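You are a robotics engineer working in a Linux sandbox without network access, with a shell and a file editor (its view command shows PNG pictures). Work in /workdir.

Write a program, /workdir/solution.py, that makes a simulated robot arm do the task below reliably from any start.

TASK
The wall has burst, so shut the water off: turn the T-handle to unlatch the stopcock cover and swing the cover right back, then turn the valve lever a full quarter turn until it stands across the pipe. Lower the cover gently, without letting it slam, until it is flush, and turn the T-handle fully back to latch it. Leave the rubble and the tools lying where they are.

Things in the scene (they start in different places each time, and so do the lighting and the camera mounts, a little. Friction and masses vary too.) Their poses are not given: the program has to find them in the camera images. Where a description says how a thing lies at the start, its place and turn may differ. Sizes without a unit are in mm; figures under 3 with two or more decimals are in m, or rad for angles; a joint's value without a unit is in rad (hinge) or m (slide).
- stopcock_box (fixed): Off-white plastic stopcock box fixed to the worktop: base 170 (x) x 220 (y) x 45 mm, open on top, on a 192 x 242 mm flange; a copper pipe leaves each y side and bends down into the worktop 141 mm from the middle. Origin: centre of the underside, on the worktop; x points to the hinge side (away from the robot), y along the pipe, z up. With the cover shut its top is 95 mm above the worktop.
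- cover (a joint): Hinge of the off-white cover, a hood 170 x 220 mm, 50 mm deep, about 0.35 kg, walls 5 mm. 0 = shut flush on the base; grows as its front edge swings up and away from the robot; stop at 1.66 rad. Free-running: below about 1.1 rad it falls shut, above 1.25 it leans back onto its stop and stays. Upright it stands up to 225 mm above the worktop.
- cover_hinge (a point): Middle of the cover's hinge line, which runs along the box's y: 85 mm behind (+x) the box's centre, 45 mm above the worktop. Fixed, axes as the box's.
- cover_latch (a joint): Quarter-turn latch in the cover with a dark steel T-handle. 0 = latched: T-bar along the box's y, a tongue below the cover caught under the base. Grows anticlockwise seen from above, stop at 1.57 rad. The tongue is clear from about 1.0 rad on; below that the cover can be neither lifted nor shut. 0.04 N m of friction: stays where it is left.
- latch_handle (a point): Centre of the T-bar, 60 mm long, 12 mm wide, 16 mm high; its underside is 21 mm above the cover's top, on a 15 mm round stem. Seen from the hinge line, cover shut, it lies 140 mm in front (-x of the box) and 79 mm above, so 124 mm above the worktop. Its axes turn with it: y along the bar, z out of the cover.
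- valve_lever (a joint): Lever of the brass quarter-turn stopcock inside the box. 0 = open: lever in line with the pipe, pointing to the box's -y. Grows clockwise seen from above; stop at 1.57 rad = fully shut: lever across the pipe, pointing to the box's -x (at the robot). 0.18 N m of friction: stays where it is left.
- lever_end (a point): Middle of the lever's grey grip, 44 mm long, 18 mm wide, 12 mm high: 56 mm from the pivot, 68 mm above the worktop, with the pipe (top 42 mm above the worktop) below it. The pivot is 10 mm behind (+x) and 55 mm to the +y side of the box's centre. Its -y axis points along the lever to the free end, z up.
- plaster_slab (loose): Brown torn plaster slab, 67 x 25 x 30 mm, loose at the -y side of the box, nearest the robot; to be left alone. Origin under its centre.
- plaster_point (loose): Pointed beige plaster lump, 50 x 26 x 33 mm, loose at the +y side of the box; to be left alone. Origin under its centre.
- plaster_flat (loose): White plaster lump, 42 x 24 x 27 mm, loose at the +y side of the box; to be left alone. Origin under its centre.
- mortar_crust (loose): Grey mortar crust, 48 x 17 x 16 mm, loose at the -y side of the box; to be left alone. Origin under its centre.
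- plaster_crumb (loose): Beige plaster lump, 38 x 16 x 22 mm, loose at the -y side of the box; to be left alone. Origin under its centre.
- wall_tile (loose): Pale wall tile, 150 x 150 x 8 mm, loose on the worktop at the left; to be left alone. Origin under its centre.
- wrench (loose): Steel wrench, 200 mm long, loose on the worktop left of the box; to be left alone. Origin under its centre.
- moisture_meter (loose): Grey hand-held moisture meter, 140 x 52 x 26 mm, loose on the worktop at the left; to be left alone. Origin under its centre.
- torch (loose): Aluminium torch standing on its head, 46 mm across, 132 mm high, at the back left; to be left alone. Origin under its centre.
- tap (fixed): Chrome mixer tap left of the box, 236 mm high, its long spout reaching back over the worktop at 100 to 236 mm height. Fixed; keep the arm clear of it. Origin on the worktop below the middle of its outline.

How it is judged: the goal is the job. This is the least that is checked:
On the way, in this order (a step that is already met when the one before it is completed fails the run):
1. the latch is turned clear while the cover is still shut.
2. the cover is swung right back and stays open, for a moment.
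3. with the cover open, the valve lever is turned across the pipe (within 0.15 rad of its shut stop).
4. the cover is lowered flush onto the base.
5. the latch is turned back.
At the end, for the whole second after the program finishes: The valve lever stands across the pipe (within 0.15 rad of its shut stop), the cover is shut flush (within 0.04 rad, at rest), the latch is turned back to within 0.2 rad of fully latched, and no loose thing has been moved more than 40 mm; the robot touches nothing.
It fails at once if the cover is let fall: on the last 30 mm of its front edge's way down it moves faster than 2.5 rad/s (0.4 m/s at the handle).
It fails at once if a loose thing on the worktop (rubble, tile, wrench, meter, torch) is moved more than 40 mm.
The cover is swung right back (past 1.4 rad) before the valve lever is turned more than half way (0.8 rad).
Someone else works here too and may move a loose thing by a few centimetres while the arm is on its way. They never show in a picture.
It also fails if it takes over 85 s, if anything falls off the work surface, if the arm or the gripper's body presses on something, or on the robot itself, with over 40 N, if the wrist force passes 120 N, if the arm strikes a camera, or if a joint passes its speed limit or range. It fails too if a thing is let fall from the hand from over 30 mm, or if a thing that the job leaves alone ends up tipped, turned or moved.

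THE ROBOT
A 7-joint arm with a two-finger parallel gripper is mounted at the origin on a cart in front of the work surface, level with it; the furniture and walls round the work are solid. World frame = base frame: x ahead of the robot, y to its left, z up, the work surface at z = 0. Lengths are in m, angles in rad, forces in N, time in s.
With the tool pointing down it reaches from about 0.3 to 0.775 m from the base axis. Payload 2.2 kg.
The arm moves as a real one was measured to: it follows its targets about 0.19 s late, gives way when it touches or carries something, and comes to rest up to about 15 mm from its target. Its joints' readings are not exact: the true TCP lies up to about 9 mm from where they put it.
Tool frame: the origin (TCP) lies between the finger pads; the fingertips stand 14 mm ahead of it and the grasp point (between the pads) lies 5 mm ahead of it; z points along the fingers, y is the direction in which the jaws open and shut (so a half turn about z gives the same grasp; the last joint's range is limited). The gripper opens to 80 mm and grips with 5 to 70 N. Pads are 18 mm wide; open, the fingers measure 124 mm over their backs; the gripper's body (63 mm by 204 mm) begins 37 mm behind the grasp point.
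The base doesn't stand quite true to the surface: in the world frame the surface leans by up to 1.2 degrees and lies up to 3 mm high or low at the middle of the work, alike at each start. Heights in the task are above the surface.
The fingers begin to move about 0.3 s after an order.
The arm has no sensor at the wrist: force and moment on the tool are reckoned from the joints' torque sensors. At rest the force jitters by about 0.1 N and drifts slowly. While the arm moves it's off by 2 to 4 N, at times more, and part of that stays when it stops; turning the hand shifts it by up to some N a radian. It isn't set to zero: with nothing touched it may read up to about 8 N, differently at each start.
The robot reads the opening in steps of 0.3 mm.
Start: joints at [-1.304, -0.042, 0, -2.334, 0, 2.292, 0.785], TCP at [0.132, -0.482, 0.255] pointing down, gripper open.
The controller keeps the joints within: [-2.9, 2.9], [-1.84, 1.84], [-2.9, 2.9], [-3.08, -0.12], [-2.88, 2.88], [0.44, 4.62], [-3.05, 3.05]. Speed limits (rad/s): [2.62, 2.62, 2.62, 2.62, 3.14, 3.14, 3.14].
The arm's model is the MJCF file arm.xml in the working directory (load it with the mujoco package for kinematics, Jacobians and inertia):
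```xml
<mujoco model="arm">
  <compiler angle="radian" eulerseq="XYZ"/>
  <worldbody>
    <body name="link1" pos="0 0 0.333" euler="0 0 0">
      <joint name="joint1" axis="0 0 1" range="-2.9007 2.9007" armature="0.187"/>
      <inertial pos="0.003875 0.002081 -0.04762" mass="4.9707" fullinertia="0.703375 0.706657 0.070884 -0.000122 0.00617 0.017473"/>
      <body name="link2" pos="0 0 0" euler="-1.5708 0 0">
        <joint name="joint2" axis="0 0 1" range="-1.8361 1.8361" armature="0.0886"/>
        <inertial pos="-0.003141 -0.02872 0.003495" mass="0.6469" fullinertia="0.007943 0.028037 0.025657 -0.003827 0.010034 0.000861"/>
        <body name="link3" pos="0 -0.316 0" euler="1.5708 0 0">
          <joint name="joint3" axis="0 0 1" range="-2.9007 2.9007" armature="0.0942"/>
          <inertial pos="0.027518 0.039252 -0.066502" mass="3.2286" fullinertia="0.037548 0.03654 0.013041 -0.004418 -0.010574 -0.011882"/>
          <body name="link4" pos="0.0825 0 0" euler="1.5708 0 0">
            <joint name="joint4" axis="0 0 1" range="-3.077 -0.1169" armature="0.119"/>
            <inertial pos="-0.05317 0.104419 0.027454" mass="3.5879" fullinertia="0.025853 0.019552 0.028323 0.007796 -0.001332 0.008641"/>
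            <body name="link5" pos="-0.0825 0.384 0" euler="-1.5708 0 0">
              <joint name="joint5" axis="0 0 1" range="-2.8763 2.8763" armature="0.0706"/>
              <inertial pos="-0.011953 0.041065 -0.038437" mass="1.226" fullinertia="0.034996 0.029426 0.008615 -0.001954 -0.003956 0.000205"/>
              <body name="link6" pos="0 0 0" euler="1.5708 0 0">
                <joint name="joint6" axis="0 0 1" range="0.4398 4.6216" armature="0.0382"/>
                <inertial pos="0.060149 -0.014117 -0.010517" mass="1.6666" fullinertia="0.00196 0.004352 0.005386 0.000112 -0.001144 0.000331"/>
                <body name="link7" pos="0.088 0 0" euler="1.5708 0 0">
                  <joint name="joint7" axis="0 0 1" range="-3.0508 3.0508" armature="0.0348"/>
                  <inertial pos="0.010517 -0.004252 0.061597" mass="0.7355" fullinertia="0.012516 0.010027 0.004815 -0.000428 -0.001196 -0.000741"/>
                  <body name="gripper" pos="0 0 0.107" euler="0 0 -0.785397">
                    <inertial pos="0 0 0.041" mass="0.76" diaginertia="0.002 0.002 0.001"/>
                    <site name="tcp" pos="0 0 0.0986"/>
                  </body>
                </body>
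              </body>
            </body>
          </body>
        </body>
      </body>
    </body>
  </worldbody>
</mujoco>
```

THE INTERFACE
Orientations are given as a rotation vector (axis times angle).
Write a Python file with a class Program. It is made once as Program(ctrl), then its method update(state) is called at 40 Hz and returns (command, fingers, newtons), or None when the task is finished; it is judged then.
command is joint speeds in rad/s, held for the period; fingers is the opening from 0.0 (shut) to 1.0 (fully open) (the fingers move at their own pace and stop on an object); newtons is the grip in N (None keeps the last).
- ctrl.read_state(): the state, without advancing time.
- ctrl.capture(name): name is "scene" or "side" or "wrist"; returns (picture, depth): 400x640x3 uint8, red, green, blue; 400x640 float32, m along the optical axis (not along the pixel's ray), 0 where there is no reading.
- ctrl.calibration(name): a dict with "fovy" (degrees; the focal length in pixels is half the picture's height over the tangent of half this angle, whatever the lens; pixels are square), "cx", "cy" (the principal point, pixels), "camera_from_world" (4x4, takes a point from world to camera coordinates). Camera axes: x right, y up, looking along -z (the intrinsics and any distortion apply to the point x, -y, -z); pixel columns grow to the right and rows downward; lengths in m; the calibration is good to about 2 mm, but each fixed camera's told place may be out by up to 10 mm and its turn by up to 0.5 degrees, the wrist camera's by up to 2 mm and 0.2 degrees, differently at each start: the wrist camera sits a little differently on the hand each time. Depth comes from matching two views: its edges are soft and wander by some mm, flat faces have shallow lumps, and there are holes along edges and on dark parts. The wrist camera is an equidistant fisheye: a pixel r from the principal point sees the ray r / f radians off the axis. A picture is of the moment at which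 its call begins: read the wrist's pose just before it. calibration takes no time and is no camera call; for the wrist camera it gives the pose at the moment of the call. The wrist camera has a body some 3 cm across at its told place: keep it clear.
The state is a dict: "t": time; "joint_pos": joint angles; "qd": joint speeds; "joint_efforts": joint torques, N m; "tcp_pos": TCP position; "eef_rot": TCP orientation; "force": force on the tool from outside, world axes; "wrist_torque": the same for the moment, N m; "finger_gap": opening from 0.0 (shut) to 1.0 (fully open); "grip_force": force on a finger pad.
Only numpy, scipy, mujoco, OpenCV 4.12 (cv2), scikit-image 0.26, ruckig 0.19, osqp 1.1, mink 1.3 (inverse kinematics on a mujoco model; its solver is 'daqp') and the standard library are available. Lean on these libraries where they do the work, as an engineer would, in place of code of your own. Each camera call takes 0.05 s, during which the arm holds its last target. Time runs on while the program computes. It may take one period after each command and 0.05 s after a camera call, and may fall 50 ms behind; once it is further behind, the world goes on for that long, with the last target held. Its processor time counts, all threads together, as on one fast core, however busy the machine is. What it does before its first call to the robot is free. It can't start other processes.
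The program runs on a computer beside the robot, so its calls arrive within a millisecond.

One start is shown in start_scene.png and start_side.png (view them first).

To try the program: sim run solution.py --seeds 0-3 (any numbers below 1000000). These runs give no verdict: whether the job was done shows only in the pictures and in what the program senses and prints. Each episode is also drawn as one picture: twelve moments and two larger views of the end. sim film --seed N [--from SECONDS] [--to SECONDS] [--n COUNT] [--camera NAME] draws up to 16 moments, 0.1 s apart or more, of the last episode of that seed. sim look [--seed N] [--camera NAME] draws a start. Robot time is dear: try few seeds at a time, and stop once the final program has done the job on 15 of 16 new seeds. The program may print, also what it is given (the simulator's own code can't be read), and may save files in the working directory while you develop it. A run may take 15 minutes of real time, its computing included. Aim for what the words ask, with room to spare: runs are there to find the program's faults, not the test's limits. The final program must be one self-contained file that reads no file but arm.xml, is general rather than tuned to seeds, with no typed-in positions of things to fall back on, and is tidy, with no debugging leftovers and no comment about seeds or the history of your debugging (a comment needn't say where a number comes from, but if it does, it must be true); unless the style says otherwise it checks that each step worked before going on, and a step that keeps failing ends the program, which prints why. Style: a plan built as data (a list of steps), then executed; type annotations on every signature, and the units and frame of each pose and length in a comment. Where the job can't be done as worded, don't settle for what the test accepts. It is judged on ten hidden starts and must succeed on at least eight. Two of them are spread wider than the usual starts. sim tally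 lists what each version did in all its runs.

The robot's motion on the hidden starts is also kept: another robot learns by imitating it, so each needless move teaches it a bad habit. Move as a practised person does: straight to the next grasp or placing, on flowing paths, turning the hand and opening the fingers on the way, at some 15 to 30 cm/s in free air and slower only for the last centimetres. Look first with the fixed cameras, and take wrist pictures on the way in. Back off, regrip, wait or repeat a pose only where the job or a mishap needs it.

View /workdir/start_scene.png

View /workdir/start_side.png

```bash
cd /workdir; ls -la; sim --help; sim run --help; sim film --help; sim look --help; nproc; python -V
```

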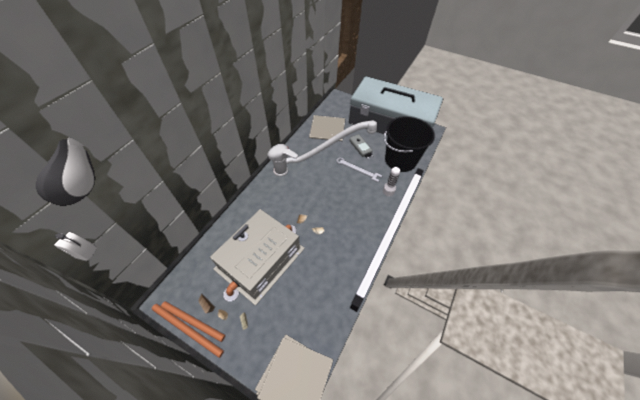

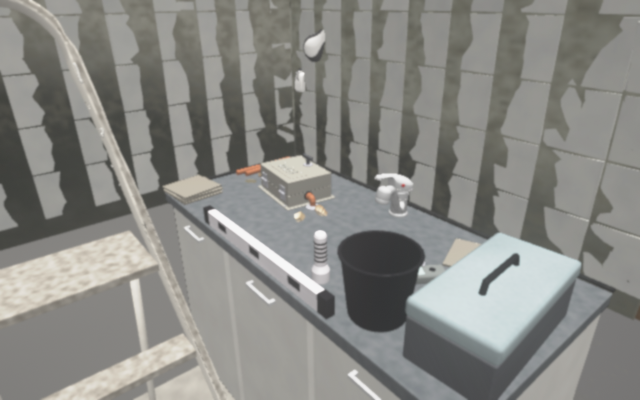

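```text
total 612
drwxr-xr-x  3 agent agent   4096 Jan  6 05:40 .
drwxr-xr-x 23 root  root    4096 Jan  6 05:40 ..
-rw-r--r--  1 agent agent   2541 Jan  1  1970 arm.xml
drwxr-xr-x  2 agent agent   4096 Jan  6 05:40 pics
-rw-r--r--  1 agent agent 339170 Jan  1  1970 start_scene.png
-rw-r--r--  1 agent agent 267435 Jan  1  1970 start_side.png
usage: sim [-h] {run,look,film,tally} ...

positional arguments:
  {run,look,film,tally}

options:
  -h, --help            show this help message and exit
usage: sim run [-h] [--seeds SEEDS] [--film] program

positional arguments:
  program

options:
  -h, --help     show this help message and exit
  --seeds SEEDS
  --film
usage: sim film [-h] [--seed SEED] [--from START] [--to STOP] [--n N]
                [--camera CAMERA]

options:
  -h, --help       show this help message and exit
  --seed SEED
  --from START
  --to STOP
  --n N
  --camera CAMERA
usage: sim look [-h] [--seed SEED] [--camera CAMERA]

options:
  -h, --help       show this help message and exit
  --seed SEED
  --camera CAMERA
4
Python 3.13.15
```

```bash
cd /workdir; ls -la . pics; sim tally; mkdir -p dev; cat > dev/grab.py <<'E'
import numpy as np, pickle, time, os
class Program:
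    def __init__(s, ctrl):
        s.c=ctrl
    def update(s, st):
        d={'state':st}
        for n in ('scene','side','wrist'):
            d[n]=(s.c.calibration(n),)+tuple(s.c.capture(n))
            print(n,d[n][0]['fovy'],d[n][0]['cx'],d[n][0]['cy'],list(d[n][0].keys()),np.linalg.inv(d[n][0]['camera_from_world']).round(3))
        print(st)
        pickle.dump(d,open('/workdir/dev/g_%d.pkl'%(time.time()*1000),'wb'))
        return None
E
sim run dev/grab.py --seeds 0-3; ls dev pics
```

```text
.:
total 612
drwxr-xr-x  3 agent agent   4096 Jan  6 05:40 .
drwxr-xr-x 23 root  root    4096 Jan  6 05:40 ..
-rw-r--r--  1 agent agent   2541 Jan  1  1970 arm.xml
drwxr-xr-x  2 agent agent   4096 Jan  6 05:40 pics
-rw-r--r--  1 agent agent 339170 Jan  1  1970 start_scene.png
-rw-r--r--  1 agent agent 267435 Jan  1  1970 start_side.png

pics:
total 8
drwxr-xr-x 2 agent agent 4096 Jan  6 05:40 .
drwxr-xr-x 3 agent agent 4096 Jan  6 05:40 ..
no runs yet
seed 0: ran (1.45 s)
  peaks (forces smoothed over 0.04 s; joint_speed as a share of its limit): {'wrist_N': 0.06, 'joint_speed': 0.0}
  printed:
    scene 68.71574814247329 318.10412493604423 200.83854899192033 ['fovy', 'cx', 'cy', 'camera_from_world'] [[ 0.88  -0.374  0.292  0.808]
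     [ 0.475  0.718 -0.509 -0.44 ]
     [-0.019  0.587  0.809  0.908]
     [ 0.     0.     0.     1.   ]]
    side 49.259897836665175 318.5060183766099 198.47601695708934 ['fovy', 'cx', 'cy', 'camera_from_world'] [[-0.783 -0.256  0.567  1.281]
     [ 0.622 -0.301  0.723  1.02 ]
     [-0.014  0.919  0.395  0.622]
     [ 0.     0.     0.     1.   ]]
    wrist 63.087813056028054 321.6274952370158 196.47485942670167 ['fovy', 'cx', 'cy', 'camera_from_world'] [[-0.965  0.247  0.089  0.139]
     [-0.263 -0.907 -0.33  -0.556]
     [-0.001 -0.342  0.94   0.332]
     [ 0.     0.     0.     1.   ]]
    {'t': 0.0, 'joint_pos': array([-1.30410488e+00, -3.92550983e-02,  1.10091030e-04, -2.33476415e+00,
           -9.02295885e-08,  2.29225396e+00,  7.85409797e-01]), 'qd': array([-1.09871047e-03, -3.06576614e-04, -9.58860103e-04, -7.15735558e-05,
            3.77815220e-04,  1.63555755e-03,  1.36913438e-04]), 'joint_efforts': array([ -1.95404266, -30.91632594,  -1.95046331,  24.99957323,
             0.27266396,   3.74394044,   0.23882121]), 'tcp_pos': array([ 0.13170556, -0.48187862,  0.2533144 ]), 'eef_rot': array([-2.495587  ,  1.90505888,  0.00406591]), 'force': array([ 2.68039963,  3.7415036 , -6.17705902]), 'wrist_torque': array([ 0.60828182, -0.14828252,  0.17125958]), 'grip_force': 0.0, 'finger_gap': 1.0013291925465837}
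seed 1: ran (1.45 s)
  peaks (forces smoothed over 0.04 s; joint_speed as a share of its limit): {'wrist_N': 0.06, 'joint_speed': 0.0}
  printed:
    scene 68.71574814247329 318.10412493604423 200.83854899192033 ['fovy', 'cx', 'cy', 'camera_from_world'] [[ 0.888 -0.376  0.264  0.826]
     [ 0.459  0.727 -0.511 -0.42 ]
     [ 0.     0.575  0.818  0.906]
     [ 0.     0.     0.     1.   ]]
    side 49.259897836665175 318.5060183766099 198.47601695708934 ['fovy', 'cx', 'cy', 'camera_from_world'] [[-0.777 -0.268  0.569  1.299]
     [ 0.629 -0.312  0.712  1.025]
     [-0.014  0.911  0.411  0.646]
     [ 0.     0.     0.     1.   ]]
    wrist 63.087813056028054 321.6274952370158 196.47485942670167 ['fovy', 'cx', 'cy', 'camera_from_world'] [[-0.965  0.247  0.089  0.139]
     [-0.263 -0.907 -0.33  -0.556]
     [-0.001 -0.342  0.94   0.332]
     [ 0.     0.     0.     1.   ]]
    {'t': 0.0, 'joint_pos': array([-1.30409856e+00, -3.92493064e-02,  1.01277314e-04, -2.33477044e+00,
            1.69507539e-06,  2.29227068e+00,  7.85397305e-01]), 'qd': array([-9.47745075e-04,  7.68214415e-05,  1.01077671e-03,  8.21530328e-04,
            5.07404934e-04,  8.51929283e-04,  4.32682167e-04]), 'joint_efforts': array([  0.51519544, -28.20816565,   0.51664402,  20.31338007,
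             0.50999252,   2.01728269,   0.07866232]), 'tcp_pos': array([ 0.13170468, -0.48187935,  0.25331026]), 'eef_rot': array([-2.49559657,  1.90504875,  0.0040585 ]), 'force': array([ 0.1675621 , -4.57235534, -1.61996681]), 'wrist_torque': array([ 0.0141062 , -0.02076063,  0.02304496]), 'grip_force': 0.0, 'finger_gap': 1.0013291925465837}
seed 2: ran (1.45 s)
  peaks (forces smoothed over 0.04 s; joint_speed as a share of its limit): {'wrist_N': 0.06, 'joint_speed': 0.0}
  printed:
    scene 68.71574814247329 318.10412493604423 200.83854899192033 ['fovy', 'cx', 'cy', 'camera_from_world'] [[ 0.874 -0.401  0.274  0.802]
     [ 0.486  0.715 -0.503 -0.437]
     [ 0.006  0.573  0.82   0.912]
     [ 0.     0.     0.     1.   ]]
    side 49.259897836665175 318.5060183766099 198.47601695708934 ['fovy', 'cx', 'cy', 'camera_from_world'] [[-0.772 -0.281  0.57   1.305]
     [ 0.635 -0.306  0.71   1.022]
     [-0.025  0.91   0.415  0.642]
     [ 0.     0.     0.     1.   ]]
    wrist 63.087813056028054 321.6274952370158 196.47485942670167 ['fovy', 'cx', 'cy', 'camera_from_world'] [[-0.965  0.247  0.089  0.139]
     [-0.263 -0.907 -0.33  -0.556]
     [-0.001 -0.342  0.94   0.332]
     [ 0.     0.     0.     1.   ]]
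    {'t': 0.0, 'joint_pos': array([-1.30409005e+00, -3.92490901e-02,  1.05342043e-04, -2.33476474e+00,
           -5.18086612e-06,  2.29227575e+00,  7.85401517e-01]), 'qd': array([ 0.00057721,  0.00048873,  0.00051481, -0.0008242 ,  0.00037996,
            0.00032517,  0.00011356]), 'joint_efforts': array([  0.16567484, -30.12603537,   0.15367743,  23.06378112,
             0.18646827,   2.73719375,   0.10356634]), 'tcp_pos': array([ 0.13171095, -0.48188105,  0.25331305]), 'eef_rot': array([-2.49561734,  1.90503912,  0.00405043]), 'force': array([-0.21301446, -0.91567624, -5.56856784]), 'wrist_torque': array([ 0.1169364 , -0.42270278,  0.06195317]), 'grip_force': 0.0, 'finger_gap': 1.0013291925465837}
seed 3: ran (1.45 s)
  peaks (forces smoothed over 0.04 s; joint_speed as a share of its limit): {'wrist_N': 0.06, 'joint_speed': 0.0}
  printed:
    scene 68.71574814247329 318.10412493604423 200.83854899192033 ['fovy', 'cx', 'cy', 'camera_from_world'] [[ 0.869 -0.409  0.28   0.813]
     [ 0.495  0.703 -0.511 -0.424]
     [ 0.012  0.582  0.813  0.917]
     [ 0.     0.     0.     1.   ]]
    side 49.259897836665175 318.5060183766099 198.47601695708934 ['fovy', 'cx', 'cy', 'camera_from_world'] [[-0.786 -0.249  0.566  1.281]
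     [ 0.618 -0.336  0.711  1.021]
     [ 0.013  0.908  0.418  0.639]
     [ 0.     0.     0.     1.   ]]
    wrist 63.087813056028054 321.6274952370158 196.47485942670167 ['fovy', 'cx', 'cy', 'camera_from_world'] [[-0.965  0.247  0.089  0.139]
     [-0.263 -0.907 -0.33  -0.556]
     [-0.001 -0.342  0.94   0.332]
     [ 0.     0.     0.     1.   ]]
    {'t': 0.0, 'joint_pos': array([-1.30409618e+00, -3.92502273e-02,  9.90297255e-05, -2.33476546e+00,
            1.02010421e-05,  2.29226735e+00,  7.85403510e-01]), 'qd': array([ 3.83283166e-05,  6.92475948e-04, -3.07599925e-04, -5.83836206e-04,
           -1.20201553e-04, -5.59849536e-04, -2.10693148e-05]), 'joint_efforts': array([ -1.13861032, -26.51528104,  -1.1751071 ,  20.22987758,
             0.37627321,   2.17884032,   0.1493947 ]), 'tcp_pos': array([ 0.1317059 , -0.48188044,  0.25331257]), 'eef_rot': array([-2.4955826 ,  1.9050612 ,  0.00404913]), 'force': array([2.07170298, 0.66037361, 1.49959745]), 'wrist_torque': array([-0.02086612, -0.14512726,  0.07549104]), 'grip_force': 0.0, 'finger_gap': 1.0013291925465837}
4 run
dev:
g_1799215303230.pkl
g_1799215303244.pkl
g_1799215303762.pkl
grab.py

pics:
```

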